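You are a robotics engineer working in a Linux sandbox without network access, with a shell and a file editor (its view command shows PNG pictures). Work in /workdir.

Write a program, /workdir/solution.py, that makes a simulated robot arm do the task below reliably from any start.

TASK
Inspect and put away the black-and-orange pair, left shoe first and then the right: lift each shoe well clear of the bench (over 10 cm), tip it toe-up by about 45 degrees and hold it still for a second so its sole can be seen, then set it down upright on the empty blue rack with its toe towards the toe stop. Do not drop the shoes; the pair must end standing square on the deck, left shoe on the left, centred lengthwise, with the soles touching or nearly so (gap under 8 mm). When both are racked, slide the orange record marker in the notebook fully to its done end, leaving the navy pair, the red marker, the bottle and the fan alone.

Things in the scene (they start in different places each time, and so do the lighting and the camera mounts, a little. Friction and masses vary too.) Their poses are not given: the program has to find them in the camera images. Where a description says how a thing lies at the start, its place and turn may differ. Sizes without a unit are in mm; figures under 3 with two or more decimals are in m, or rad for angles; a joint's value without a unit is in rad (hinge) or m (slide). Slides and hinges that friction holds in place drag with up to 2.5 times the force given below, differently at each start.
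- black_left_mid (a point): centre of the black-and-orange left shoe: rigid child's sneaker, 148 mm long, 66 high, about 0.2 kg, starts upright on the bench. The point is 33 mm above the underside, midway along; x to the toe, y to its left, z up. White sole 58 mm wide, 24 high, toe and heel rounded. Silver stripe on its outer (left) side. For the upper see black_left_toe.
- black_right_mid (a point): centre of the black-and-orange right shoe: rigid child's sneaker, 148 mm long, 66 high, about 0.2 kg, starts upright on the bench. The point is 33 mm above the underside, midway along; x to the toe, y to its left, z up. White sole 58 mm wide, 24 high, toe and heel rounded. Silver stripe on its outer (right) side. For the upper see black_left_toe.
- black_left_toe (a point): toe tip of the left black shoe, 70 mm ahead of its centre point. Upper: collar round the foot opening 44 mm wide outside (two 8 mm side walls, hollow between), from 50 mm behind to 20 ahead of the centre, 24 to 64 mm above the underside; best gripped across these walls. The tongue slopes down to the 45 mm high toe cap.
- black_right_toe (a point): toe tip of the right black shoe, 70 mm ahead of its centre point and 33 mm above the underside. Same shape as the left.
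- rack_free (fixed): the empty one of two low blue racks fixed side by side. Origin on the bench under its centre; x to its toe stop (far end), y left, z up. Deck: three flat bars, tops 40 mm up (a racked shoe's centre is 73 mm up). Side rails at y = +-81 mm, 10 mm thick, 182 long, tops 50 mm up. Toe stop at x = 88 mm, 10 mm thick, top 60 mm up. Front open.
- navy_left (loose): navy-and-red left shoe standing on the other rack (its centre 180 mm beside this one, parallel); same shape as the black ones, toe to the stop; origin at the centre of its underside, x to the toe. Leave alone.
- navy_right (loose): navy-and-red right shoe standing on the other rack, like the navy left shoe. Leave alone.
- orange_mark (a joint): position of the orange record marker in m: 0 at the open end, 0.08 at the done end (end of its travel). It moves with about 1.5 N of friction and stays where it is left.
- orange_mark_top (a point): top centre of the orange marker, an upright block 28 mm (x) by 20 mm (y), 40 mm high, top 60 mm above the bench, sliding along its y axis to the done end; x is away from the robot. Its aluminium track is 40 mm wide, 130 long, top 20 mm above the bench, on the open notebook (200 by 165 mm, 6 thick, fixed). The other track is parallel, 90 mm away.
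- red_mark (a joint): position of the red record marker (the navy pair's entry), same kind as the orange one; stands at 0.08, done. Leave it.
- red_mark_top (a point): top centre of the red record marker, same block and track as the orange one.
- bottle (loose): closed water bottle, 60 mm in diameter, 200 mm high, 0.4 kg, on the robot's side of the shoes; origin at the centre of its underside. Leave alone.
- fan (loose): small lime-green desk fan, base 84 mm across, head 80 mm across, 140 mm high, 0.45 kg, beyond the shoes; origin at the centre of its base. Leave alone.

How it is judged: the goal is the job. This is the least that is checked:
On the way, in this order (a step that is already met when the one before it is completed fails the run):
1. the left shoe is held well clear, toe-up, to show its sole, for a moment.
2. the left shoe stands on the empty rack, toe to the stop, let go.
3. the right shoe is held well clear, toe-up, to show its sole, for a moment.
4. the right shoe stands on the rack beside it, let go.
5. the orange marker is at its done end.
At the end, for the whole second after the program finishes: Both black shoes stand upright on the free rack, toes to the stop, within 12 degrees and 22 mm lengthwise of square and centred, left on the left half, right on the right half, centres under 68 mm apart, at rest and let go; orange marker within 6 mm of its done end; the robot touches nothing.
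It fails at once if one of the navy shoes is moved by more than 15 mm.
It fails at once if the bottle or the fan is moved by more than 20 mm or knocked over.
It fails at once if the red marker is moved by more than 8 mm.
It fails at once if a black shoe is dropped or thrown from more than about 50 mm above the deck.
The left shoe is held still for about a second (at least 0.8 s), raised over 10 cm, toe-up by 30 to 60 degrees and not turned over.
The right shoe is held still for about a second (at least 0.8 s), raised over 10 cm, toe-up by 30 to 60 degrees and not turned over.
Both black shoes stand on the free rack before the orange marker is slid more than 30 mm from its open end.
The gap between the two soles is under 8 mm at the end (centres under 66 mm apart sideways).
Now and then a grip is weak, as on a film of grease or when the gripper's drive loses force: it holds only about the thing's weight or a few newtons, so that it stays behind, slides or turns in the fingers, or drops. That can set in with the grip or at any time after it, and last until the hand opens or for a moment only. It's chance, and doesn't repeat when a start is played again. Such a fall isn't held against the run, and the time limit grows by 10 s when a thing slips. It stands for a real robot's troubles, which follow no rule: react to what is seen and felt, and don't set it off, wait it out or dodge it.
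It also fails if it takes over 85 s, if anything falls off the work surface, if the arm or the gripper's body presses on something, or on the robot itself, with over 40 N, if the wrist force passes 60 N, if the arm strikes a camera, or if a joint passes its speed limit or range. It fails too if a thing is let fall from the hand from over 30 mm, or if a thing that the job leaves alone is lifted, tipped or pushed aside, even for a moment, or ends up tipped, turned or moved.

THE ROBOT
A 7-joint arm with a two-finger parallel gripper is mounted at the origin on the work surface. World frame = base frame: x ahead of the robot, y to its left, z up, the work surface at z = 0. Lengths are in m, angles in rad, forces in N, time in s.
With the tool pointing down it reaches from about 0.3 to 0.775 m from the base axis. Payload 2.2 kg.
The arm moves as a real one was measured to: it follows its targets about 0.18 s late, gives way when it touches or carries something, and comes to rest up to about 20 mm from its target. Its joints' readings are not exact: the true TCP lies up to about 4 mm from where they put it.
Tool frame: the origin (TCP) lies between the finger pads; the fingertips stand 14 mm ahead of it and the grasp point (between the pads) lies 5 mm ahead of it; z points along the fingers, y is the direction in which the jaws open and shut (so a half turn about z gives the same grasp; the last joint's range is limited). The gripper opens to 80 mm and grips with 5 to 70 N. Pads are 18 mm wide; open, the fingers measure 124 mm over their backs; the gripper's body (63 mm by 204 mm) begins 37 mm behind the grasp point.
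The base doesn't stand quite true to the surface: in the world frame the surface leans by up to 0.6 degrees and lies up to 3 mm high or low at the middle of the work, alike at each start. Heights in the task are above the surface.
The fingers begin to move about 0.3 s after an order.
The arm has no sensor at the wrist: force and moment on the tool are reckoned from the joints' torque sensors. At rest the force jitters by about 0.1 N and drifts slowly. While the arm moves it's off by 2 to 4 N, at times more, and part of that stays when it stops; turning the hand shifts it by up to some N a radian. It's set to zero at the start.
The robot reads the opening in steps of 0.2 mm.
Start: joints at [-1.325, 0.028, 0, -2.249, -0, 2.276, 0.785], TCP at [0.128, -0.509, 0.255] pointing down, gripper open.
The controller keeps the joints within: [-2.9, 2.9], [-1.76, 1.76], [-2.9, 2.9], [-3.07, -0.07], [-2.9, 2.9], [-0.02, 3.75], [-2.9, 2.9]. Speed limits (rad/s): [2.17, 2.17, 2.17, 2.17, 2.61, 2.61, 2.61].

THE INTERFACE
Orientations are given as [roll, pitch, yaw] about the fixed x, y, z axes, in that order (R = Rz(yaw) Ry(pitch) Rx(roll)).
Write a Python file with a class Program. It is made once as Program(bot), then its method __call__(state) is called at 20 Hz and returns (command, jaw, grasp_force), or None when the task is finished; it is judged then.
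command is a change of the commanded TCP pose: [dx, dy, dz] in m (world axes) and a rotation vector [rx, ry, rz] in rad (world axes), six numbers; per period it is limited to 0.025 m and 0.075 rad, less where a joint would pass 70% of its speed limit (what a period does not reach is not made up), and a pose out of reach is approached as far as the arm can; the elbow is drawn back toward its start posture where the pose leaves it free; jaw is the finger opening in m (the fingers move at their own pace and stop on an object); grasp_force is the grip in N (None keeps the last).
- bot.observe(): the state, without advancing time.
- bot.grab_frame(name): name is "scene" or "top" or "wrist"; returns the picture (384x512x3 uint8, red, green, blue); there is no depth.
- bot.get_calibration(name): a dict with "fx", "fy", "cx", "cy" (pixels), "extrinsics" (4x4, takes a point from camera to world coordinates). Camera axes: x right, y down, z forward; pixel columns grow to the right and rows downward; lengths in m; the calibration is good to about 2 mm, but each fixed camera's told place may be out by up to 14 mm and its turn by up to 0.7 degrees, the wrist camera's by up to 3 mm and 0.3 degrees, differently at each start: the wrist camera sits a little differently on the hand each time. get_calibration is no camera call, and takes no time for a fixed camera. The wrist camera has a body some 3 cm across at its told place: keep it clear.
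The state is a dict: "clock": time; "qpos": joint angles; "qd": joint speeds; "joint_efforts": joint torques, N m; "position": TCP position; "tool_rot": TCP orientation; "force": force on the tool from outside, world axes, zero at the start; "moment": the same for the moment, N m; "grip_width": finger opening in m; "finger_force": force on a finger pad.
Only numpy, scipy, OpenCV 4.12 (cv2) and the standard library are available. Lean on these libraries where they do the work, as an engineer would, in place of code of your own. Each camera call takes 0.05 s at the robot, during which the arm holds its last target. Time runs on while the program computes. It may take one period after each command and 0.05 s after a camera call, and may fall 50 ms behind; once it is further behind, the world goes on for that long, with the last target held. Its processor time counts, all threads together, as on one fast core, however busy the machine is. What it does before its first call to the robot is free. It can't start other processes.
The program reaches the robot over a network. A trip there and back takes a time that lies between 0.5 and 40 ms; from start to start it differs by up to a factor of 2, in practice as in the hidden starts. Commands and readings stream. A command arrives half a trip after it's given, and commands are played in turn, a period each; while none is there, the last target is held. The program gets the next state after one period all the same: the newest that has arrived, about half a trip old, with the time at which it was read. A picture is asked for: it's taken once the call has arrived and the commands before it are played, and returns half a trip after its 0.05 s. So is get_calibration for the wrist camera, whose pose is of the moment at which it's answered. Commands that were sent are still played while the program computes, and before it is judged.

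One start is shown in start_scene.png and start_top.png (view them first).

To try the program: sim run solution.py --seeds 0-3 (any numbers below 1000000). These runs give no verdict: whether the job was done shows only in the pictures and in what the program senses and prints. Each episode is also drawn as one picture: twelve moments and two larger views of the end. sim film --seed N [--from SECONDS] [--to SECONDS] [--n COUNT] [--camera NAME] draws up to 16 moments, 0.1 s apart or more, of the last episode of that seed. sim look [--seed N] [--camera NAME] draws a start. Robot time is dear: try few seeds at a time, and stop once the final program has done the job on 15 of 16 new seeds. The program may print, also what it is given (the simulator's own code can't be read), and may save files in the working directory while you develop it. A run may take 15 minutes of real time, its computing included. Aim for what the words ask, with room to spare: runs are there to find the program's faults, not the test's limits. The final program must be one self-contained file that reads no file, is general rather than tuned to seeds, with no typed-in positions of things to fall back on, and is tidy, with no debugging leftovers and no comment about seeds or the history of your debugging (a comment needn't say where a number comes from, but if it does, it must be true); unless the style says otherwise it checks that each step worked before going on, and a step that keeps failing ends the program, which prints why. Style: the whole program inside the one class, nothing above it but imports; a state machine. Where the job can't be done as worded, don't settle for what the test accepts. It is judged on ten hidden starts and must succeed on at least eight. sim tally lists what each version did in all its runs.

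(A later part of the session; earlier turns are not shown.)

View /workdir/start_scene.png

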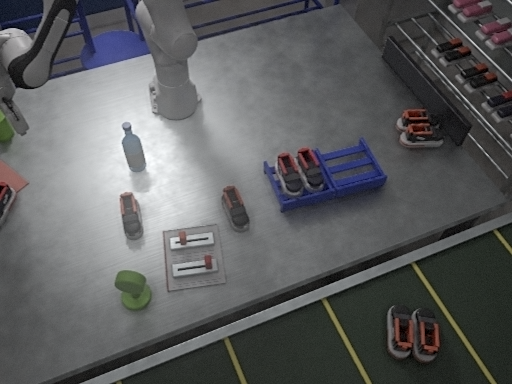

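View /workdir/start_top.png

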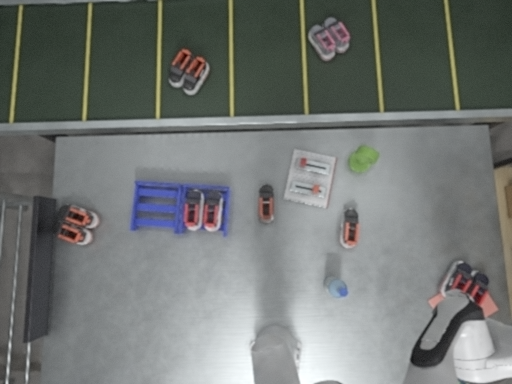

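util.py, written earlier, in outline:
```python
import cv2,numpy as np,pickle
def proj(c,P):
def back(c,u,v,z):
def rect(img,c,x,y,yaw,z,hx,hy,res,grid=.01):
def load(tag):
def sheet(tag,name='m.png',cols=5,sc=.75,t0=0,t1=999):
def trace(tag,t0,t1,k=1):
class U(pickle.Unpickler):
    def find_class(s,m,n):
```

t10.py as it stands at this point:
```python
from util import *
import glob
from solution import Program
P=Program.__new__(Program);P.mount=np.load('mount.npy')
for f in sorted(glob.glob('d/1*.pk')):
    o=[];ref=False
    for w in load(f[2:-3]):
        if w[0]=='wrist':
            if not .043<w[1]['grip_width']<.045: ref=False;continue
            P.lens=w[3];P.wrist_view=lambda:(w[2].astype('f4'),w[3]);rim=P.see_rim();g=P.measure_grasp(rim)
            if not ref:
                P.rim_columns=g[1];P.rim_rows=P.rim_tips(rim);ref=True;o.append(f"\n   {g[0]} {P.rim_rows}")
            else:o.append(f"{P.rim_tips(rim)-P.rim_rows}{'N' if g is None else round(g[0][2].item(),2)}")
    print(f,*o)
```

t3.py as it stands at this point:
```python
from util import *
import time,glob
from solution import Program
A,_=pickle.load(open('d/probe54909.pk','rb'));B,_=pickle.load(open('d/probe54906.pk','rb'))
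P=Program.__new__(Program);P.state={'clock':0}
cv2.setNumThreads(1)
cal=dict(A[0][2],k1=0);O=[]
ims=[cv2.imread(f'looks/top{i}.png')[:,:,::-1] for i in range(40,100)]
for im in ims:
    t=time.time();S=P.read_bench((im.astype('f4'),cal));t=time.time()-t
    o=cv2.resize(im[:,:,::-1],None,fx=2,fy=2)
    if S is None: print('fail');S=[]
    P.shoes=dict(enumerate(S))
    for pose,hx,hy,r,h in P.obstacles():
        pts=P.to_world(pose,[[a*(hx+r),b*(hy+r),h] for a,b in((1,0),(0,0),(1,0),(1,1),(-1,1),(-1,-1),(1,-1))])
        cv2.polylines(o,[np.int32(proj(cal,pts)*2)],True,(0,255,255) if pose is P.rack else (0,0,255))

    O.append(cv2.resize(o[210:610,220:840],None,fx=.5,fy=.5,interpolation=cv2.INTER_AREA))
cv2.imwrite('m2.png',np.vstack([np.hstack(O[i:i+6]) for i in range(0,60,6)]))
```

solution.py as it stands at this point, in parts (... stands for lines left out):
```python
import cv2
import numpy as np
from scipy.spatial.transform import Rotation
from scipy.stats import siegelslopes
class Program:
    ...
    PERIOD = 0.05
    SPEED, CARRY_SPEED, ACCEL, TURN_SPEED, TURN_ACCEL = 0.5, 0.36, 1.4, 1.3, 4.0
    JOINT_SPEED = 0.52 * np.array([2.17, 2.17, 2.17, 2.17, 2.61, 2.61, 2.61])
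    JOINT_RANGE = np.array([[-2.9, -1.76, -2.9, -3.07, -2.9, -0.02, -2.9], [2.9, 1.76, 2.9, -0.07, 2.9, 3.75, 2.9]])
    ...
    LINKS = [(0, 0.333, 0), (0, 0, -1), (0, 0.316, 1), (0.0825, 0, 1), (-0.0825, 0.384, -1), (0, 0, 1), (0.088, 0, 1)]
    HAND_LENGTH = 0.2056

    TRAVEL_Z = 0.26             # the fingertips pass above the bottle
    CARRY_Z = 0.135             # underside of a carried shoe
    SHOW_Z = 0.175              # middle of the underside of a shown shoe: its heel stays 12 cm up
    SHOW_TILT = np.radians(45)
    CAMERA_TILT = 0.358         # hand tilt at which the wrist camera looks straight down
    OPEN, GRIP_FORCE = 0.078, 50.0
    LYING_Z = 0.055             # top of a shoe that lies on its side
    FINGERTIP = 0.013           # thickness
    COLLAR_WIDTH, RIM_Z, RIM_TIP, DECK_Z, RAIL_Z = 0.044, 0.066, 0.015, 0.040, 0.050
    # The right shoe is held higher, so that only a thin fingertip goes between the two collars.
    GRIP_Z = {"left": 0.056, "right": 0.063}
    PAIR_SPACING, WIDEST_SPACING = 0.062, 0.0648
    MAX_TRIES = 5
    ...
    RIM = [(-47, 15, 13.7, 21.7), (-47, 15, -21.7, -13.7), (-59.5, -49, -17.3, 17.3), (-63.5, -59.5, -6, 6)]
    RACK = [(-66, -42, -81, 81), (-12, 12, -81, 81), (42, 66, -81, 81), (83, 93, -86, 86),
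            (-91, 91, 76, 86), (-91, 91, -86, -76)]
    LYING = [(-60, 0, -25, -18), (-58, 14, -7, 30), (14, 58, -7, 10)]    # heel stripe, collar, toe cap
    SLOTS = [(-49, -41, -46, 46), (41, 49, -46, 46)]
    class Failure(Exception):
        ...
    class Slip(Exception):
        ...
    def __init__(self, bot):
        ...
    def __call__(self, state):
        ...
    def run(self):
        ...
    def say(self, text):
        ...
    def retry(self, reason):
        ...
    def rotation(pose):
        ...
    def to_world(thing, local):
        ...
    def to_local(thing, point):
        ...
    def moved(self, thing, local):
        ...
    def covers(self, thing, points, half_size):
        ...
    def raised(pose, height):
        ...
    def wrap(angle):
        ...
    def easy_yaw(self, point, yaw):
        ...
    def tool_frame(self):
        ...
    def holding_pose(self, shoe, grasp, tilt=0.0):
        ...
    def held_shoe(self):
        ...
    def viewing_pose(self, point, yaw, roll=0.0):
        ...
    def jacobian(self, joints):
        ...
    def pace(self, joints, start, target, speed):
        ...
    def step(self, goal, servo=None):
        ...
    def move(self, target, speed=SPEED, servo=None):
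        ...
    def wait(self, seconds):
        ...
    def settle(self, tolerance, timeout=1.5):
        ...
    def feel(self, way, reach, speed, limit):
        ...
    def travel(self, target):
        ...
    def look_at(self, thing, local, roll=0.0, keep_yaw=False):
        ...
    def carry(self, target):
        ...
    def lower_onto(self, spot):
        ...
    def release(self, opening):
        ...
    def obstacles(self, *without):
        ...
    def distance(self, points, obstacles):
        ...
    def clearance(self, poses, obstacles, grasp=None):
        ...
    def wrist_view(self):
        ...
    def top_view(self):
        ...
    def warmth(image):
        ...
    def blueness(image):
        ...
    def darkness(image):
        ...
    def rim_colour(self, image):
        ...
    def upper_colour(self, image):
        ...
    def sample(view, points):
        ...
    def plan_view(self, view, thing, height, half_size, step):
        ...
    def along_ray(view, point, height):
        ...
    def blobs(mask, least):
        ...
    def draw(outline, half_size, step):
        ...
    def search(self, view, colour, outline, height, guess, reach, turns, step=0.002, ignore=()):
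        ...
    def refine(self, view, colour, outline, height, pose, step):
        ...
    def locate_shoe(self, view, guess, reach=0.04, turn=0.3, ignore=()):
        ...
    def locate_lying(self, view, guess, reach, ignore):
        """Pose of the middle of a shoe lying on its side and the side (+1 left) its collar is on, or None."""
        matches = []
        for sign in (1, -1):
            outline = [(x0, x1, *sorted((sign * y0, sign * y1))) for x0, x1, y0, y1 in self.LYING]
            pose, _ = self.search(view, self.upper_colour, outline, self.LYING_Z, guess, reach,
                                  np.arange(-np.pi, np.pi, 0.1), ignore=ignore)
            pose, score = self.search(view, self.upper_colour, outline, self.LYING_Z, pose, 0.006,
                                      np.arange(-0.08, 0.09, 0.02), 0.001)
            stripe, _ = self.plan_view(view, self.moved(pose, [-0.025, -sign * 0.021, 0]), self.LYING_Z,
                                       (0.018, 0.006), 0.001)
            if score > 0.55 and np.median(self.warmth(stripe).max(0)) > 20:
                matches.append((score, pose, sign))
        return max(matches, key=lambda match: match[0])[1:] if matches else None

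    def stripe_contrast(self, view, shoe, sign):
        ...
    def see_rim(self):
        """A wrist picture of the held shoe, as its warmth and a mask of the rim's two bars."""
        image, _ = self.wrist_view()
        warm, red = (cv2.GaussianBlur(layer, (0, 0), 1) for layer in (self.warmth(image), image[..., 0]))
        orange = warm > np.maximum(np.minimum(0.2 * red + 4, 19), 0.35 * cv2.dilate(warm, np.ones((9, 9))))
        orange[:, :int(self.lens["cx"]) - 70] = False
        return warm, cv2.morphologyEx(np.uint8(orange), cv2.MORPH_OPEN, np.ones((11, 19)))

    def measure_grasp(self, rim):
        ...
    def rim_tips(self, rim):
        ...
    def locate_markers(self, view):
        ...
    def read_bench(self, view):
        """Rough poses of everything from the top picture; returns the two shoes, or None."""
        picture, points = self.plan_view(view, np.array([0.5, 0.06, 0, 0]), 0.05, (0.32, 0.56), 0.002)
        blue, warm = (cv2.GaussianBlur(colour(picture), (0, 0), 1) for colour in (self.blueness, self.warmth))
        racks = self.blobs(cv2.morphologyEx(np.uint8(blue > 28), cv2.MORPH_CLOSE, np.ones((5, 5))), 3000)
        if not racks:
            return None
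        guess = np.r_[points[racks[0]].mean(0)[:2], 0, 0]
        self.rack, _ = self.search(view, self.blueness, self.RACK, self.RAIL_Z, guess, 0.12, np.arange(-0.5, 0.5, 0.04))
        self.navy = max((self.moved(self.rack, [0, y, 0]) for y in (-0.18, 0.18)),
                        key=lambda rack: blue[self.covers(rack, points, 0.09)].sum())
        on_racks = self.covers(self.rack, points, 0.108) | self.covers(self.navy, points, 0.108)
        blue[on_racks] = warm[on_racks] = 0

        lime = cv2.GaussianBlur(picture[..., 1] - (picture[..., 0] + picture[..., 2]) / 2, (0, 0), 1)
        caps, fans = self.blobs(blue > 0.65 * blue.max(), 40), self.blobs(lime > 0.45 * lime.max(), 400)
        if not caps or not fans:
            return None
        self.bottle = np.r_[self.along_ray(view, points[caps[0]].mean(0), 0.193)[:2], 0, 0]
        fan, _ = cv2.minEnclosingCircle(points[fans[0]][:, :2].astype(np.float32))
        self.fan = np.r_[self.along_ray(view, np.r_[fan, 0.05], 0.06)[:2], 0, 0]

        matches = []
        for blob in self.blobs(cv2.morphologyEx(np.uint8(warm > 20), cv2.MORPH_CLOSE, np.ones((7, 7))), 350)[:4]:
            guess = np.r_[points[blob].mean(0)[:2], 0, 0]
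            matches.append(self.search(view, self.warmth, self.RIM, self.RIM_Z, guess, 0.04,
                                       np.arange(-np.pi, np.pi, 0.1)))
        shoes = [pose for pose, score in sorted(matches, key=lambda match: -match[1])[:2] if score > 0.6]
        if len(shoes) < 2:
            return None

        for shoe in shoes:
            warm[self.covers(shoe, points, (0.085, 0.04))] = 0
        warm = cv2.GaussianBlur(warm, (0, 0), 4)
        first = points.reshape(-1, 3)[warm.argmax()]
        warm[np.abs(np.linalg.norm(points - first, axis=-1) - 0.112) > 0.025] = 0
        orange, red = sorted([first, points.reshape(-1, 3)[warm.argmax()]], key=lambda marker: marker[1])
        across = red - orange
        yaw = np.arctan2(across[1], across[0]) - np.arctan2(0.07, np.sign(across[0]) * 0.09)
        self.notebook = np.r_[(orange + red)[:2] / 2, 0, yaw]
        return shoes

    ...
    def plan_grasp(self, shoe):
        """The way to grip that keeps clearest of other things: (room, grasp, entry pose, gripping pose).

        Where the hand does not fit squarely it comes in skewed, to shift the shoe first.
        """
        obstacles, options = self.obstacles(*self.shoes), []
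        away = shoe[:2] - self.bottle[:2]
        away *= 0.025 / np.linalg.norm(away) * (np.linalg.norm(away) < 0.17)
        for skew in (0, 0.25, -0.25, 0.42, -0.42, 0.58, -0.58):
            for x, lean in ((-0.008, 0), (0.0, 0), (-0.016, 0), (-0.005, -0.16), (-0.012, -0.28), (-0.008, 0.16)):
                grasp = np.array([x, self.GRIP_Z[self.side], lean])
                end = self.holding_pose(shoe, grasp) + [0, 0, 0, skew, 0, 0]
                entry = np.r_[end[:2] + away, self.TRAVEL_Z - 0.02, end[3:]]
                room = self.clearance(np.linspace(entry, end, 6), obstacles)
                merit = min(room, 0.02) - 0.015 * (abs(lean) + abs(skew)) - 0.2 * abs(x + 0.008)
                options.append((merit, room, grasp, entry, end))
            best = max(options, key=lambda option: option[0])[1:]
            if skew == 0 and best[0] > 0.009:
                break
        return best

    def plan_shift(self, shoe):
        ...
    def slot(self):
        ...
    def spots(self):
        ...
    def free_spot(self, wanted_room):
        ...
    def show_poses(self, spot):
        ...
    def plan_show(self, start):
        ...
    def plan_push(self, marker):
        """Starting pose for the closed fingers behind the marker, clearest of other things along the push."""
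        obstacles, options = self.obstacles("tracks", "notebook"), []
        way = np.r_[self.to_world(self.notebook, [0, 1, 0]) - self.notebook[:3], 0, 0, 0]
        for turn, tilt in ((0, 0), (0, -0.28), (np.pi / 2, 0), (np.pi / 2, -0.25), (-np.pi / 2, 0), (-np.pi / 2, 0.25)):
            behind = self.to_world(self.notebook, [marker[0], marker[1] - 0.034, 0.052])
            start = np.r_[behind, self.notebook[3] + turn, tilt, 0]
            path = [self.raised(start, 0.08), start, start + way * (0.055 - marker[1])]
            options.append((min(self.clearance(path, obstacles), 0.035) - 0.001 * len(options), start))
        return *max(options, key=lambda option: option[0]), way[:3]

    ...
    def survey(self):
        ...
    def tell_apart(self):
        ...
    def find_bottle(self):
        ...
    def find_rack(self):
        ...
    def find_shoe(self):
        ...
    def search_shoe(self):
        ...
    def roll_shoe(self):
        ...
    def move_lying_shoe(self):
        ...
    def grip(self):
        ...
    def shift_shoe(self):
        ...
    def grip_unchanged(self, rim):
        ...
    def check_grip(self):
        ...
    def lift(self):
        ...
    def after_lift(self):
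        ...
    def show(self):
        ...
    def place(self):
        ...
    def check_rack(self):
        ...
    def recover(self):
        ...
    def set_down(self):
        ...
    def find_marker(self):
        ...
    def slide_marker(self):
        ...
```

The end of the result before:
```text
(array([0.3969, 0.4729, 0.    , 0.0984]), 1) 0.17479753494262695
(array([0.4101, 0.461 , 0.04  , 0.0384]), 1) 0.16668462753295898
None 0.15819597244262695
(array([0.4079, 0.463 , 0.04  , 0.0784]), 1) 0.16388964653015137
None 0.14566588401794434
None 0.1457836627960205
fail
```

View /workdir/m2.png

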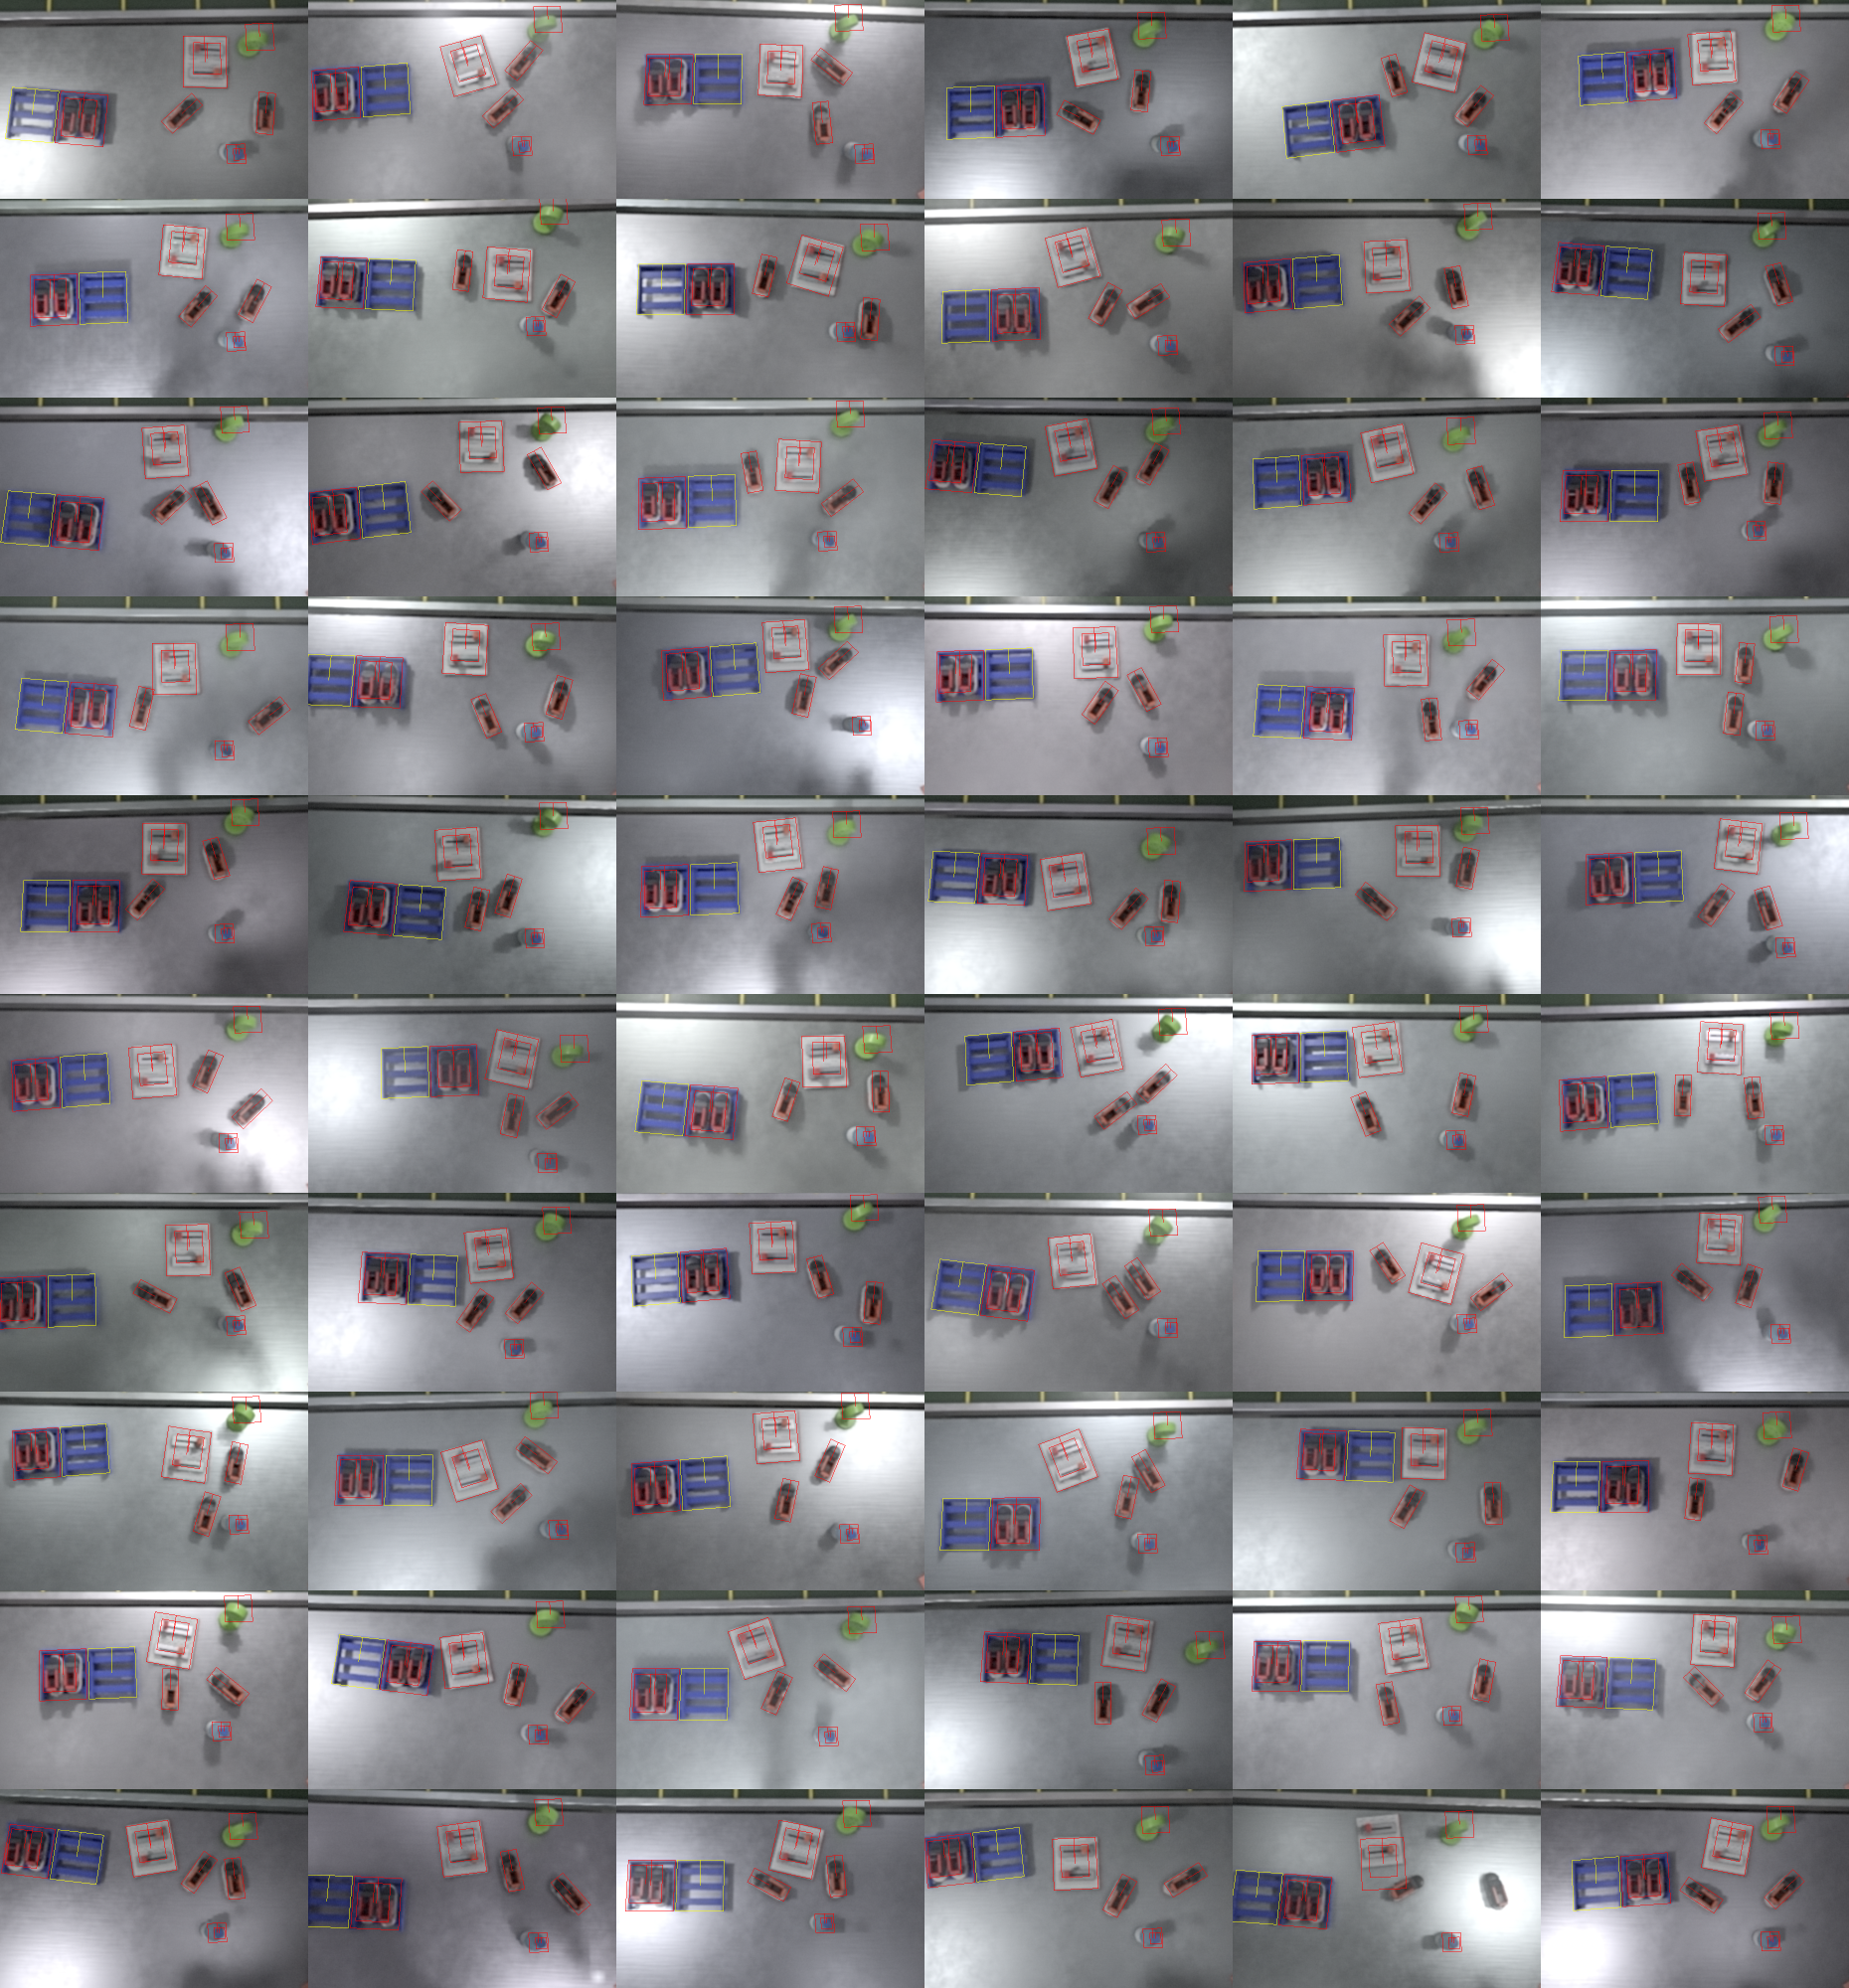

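```bash
cd /workdir; python3 -c "
from util import *
from solution import Program as P
im=cv2.imread('looks/top98.png');w=cv2.GaussianBlur(P.warmth(im[:,:,::-1].astype('f4')),(0,0),.6)
a=cv2.resize(im[140:280,240:420],None,fx=4,fy=4);b=cv2.resize(np.uint8(np.clip(w*6,0,255))[140:280,240:420],None,fx=4,fy=4);cv2.imwrite('m.png',np.hstack([a,cv2.cvtColor(b,8)]))"
cat > t6.py <<'E'
from util import *
import time,glob
from solution import Program
A,_=pickle.load(open('d/probe54909.pk','rb'))
P=Program.__new__(Program);P.mount=np.load('mount.npy');cv2.setNumThreads(1)
q0=A[0][3]['qpos'];g0=np.r_[A[0][3]['position'],-1.325,0,0]
for f in sorted(glob.glob('looks/top*.png')):
    S=P.read_bench((cv2.imread(f)[:,:,::-1].astype('f4'),A[0][2]))
    if S is None: print(f,'FAIL');continue
    S.sort(key=lambda s:s[1]);P.shoes=dict(left=S[0],right=S[1]);P.aim=np.zeros(3);o=''
    for P.side in('left','right'):
        P.jaw=.078;sh=P.shoes[P.side];room,P.grasp,en,end=P.plan_grasp(sh)
        if room<.011 or end[3]!=sh[3]:o+=f" {P.side} room {room*1e3:.0f} sk{end[3]-sh[3]:.2f}"
        if end[3]!=sh[3]:
            P.goal=end;d=P.plan_shift(sh);r=P.plan_grasp(sh+d[:4]);o+=f" ->{r[0]*1e3:.0f},{r[3][3]-sh[3]:.2f}"
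        q=q0;W=np.linspace(g0,end,5)
        for a,b in zip(W,W[1:]):q=P.pace(q,a,b,1)[1]
        P.state={'qpos':q};P.jaw=0;li=P.raised(end,.135)
        try:sp,tp=P.show_poses(P.plan_show(li))
        except P.Failure:o+=' NOSHOW';continue
        T,q2=P.pace(q,li,sp,.36);e=P.raised(P.holding_pose(P.slot(),P.grasp),.095);T2=P.pace(q2,sp,e,.36)[0];T3,q2=P.pace(q2,sp,tp,.36)
        tt=T[-1]+T2[-1]+2*T3[-1]
        if tt>8.2 or q2[5]>2.97:o+=f" {P.side} T{tt:.1f} q6 {q2[5]:.2f}"
        if np.hypot(*e[:2])>.73:o+=f' slot r {np.hypot(*e[:2]):.3f}'
        P.shoes[P.side]=P.slot()
    for x in(-.045,.045):
        r=P.plan_push(np.array([x,-.04]))
        if r[0]<.014:o+=f' push{x} {r[0]*1e3:.0f}'
        if np.hypot(*r[1][:2])>.74:o+=f' push r {np.hypot(*r[1][:2]):.3f}'
    if o:print(f[9:-4],o)
E
python3 t6.py
```

View /workdir/m.png

```text
12  slot r 0.753
14  slot r 0.733
17  push0.045 11
18  slot r 0.735
19  right room 24 sk0.58 ->35,0.00
23  slot r 0.737 push r 0.745
24  push0.045 13
27  slot r 0.734 push r 0.743
28  right room 24 sk-0.58 ->33,0.00 push0.045 14
36  left room 26 sk-0.25 ->31,0.00 right room 27 sk0.58 ->28,0.00
39  right room 13 sk0.58 ->30,0.00
41  right room 26 sk0.25 ->20,0.00
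44  push0.045 11
48  left room 20 sk-0.25 ->27,0.00 left T8.3 q6 2.55 push0.045 10
54  right room 23 sk-0.58 ->26,0.00
59  slot r 0.772
60  left room 10 sk0.00
62  left T8.9 q6 2.64 right room 22 sk0.42 ->32,0.00
63  right room 22 sk0.42 ->28,0.00 right T5.7 q6 2.99
67  slot r 0.760 right room 25 sk0.58 ->26,0.00
73  right room 18 sk-0.42 ->31,0.00
80  left T8.8 q6 2.65 push0.045 2
81  push r 0.748
82  right room -2 sk0.58 ->20,0.00 right T5.5 q6 2.99
84  push r 0.750
89  left T6.7 q6 3.02 slot r 0.736
looks/top98.png FAIL
99  push0.045 10
```

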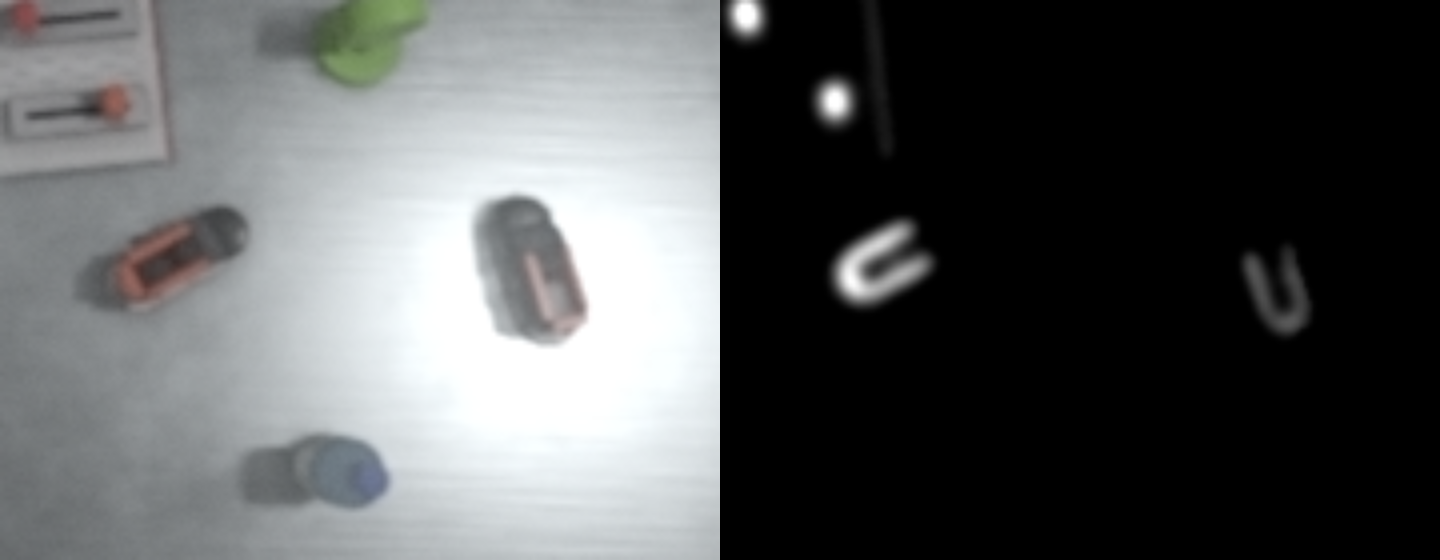

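```bash
cd /workdir; python3 - <<'E'
exec(open('ed.py').read())
between("        matches = []\n        for blob in self.blobs(cv2.morphologyEx(np.uint8(warm > 20)","        for shoe in shoes:",'''        shoes = []
        for level in (20, 8):       # glare washes the orange out
            for blob in self.blobs(cv2.morphologyEx(np.uint8(warm > level), cv2.MORPH_CLOSE, np.ones((7, 7))), 300)[:4]:
                guess = np.r_[points[blob].mean(0)[:2], 0, 0]
                pose, score = self.search(view, self.warmth, self.RIM, self.RIM_Z, guess, 0.04,
                                          np.arange(-np.pi, np.pi, 0.1))
                if score > 0.65 and not any(self.covers(shoe, pose, 0.04) for shoe in shoes):
                    shoes.append(pose)
                if len(shoes) == 2:
                    self.notebook = self.rough_notebook(warm, points, shoes)
                    return shoes
        return None

    def rough_notebook(self, warm, points, shoes):
        """The notebook's pose from the two warm spots, other than shoes, that its markers make."""
''')
rep('''        self.notebook = np.r_[(orange + red)[:2] / 2, 0, yaw]
        return shoes
''','''        return np.r_[(orange + red)[:2] / 2, 0, yaw]
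''')
rep('''        blue[on_racks] = warm[on_racks] = 0
''','''        warm = cv2.morphologyEx(warm, cv2.MORPH_TOPHAT, np.ones((41, 41)))
        blue[on_racks] = warm[on_racks] = 0
''')
rep("np.minimum(0.2 * red + 4, 19)","np.minimum(0.2 * red + 4, 14)")
between('''        for turn, tilt in ((0, 0), (0, -0.28)''','''        return *max(options''','''        behind = self.to_world(self.notebook, [marker[0], marker[1] - 0.035, 0.052])
        for turn in np.pi / 4 * np.arange(-2, 4):
            for tilt in (0, -0.25, 0.25):
                start = np.r_[behind, self.notebook[3] + turn, tilt, 0]
                room = self.clearance([self.raised(start, 0.08), start, start + way * (0.055 - marker[1])], obstacles)
                options.append((min(room, 0.035) - 0.002 * abs(turn) - 0.008 * abs(tilt), room, start))
''')
rep("return *max(options, key=lambda option: option[0]), way[:3]","return *max(options, key=lambda option: option[0])[1:], way[:3]")
rep("(0, 0.25, -0.25, 0.42, -0.42, 0.58, -0.58)","(0, 0.25, -0.25, 0.45, -0.45, 0.64, -0.64)")
rep("OPEN, GRIP_FORCE = 0.078,","OPEN, GRIP_FORCE = 0.08,")
save()
E
python3 t6.py | grep -E "push[-0]|FAIL|NOSHOW|sk"; sed -i 's/range(40,100)/range(10,100)/; /^cv2.imwrite/d' t3.py; python3 t3.py; python3 t10.py | grep -v "^d" | grep -E "[0-9]{2}[] ].*[0-9][0-9]\]-?[01]\.|N|[4-9]\]-?0" | cut -c1-150 | head -20
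```

```bash
cd /workdir; cat > tip.txt <<'E'
    def lift(s):
        if not hasattr(s, "tipped"): s.tipped = set()
        if s.side in s.tipped:
            return (yield from Base.lift(s))
        s.tipped.add(s.side)
        yield from s.move(s.lifted, .25)
        sign = 1 if s.side == "left" else -1
        spot = s.free_spot(0.13)
        if s.side == "right": spot = s.moved(s.rack, [-0.02, -0.035, .04])
        end = s.holding_pose(spot, s.grasp)
        if s.side == "left":
            yield from s.carry(s.raised(end, .135)); yield from s.move(s.raised(end, .075) + [0,0,0,0,0,sign*1.0])
        else:
            spot = s.free_spot(0.09); end = s.holding_pose(spot, s.grasp)
            yield from s.carry(s.raised(end, .135)); yield from s.move(s.raised(end, .075) + [0,0,0,0,0,sign*1.0])
        yield from s.wait(.3)
        s.holding = False; s.jaw = .08; s.shoes[s.side] = s.held_shoe()
        yield from s.wait(.9)
        yield from s.move(s.raised(s.goal, .1))
        s.say("   TIPPED")
        return "search_shoe"
    def locate_lying(s, *a):
        p = Base.locate_lying(s, *a); s.say(f"   lying {p}"); return p
E
cat solution.py wrap.txt tip.txt > devtip.py; sim run devtip.py --seeds 200 > last.log; grep -vE "measured|plan room" last.log
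```

```text
19  right room 21 sk0.45 ->35,0.00
28  right room 19 sk-0.45 ->33,0.00
36  left room 26 sk-0.25 ->31,0.00 right room 21 sk0.45 ->28,0.00 right T5.3 q6 2.97
39  right room 20 sk0.64 ->30,0.00
41  right room 26 sk0.25 ->20,0.00
48  left room 20 sk-0.25 ->27,0.00 left T8.3 q6 2.55
54  right room 20 sk-0.64 ->26,0.00
60  left room 10 sk0.00
62  left T8.9 q6 2.64 right room 25 sk0.45 ->32,0.00
63  right room 24 sk0.45 ->28,0.00
67  slot r 0.760 right room 18 sk0.64 ->34,0.00
73  right room 16 sk-0.25 ->27,0.00
82  right room 4 sk0.64 ->20,0.00 right T5.6 q6 3.05
   [-0.01    0.0555 -0.2854] [327 337] [ 1 -9]-0.28 [ 1 -9]-0.27 [ -5 -14]-0.25 [ -5 -14]-0.25 
   [-0.0105  0.0539  0.0003] [300 301] [0 0]-0.0 [-24 -24]0.1
```

```text
seed 200: ran (80.08 s, 0.53 s of it while the program computed)
  peaks (forces smoothed over 0.04 s; joint_speed as a share of its limit): {'wrist_N': 10.44, 'joint_speed': 0.6}
  printed:
    TAG 18928_315
      0.0 s  survey
      0.0 s  tell_apart
      3.2 s     shoe [ 0.5544 -0.3045 -0.0034  0.5351]
      3.2 s     stripe 1 2.31
      3.2 s  find_bottle
      4.6 s  find_rack
      6.7 s  find_shoe
      9.3 s     shoe [ 0.5493 -0.3076 -0.0045  0.5297]
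      9.3 s  grip
     13.2 s  lift
     17.8 s     TIPPED
     17.8 s  search_shoe
     20.5 s     shoe [ 0.5248 -0.3121 -0.0038  0.8979]
     20.5 s  grip
     24.6 s  lift
     25.5 s  show
     29.8 s  place
     36.0 s     release at [-0.0017  0.0319  0.0374] err [1.3796 0.7568 0.006 ]
     37.3 s  check_rack
     38.5 s     shoe [ 0.499   0.2503  0.0379 -0.0626] in rack [0.0018 0.0326 0.0388] 0.026
     38.5 s  find_shoe
     40.6 s     shoe [ 0.4077 -0.1403 -0.0019  0.5992]
     40.6 s  grip
     44.3 s  lift
     49.6 s     TIPPED
     49.6 s  search_shoe
     52.1 s     shoe [ 0.4054 -0.1521 -0.0022  0.3041]
     52.1 s  grip
     56.3 s  lift
     57.3 s  show
     62.2 s  place
     67.8 s     release at [-0.0018 -0.0298  0.0367] err [ 1.219   0.2332 -0.0181]
     69.0 s  check_rack
     70.2 s     shoe [ 0.4988  0.2507  0.0377 -0.0578] in rack [0.0015 0.033  0.0387] 0.031
     70.2 s     shoe [ 0.4921  0.1896  0.0377 -0.084 ] in rack [ 0.0002 -0.0284  0.0387] 0.005
     70.2 s  find_marker
     71.8 s     markers [-0.0467 -0.0274  0.0467  0.04  ]
     71.8 s  slide_marker
     71.8 s     push (np.float64(0.06945085651279331), array([ 0.5579, -0.1248,  0.052 , -0.056 ,  0.    ,  0.    ]))
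     76.6 s  find_marker
     78.7 s     markers [-0.0466  0.0402  0.0466  0.04  ]
     78.7 s  job done
seed 200 drawn, picture: /workdir/pics/film_22_200.png
1 run
```

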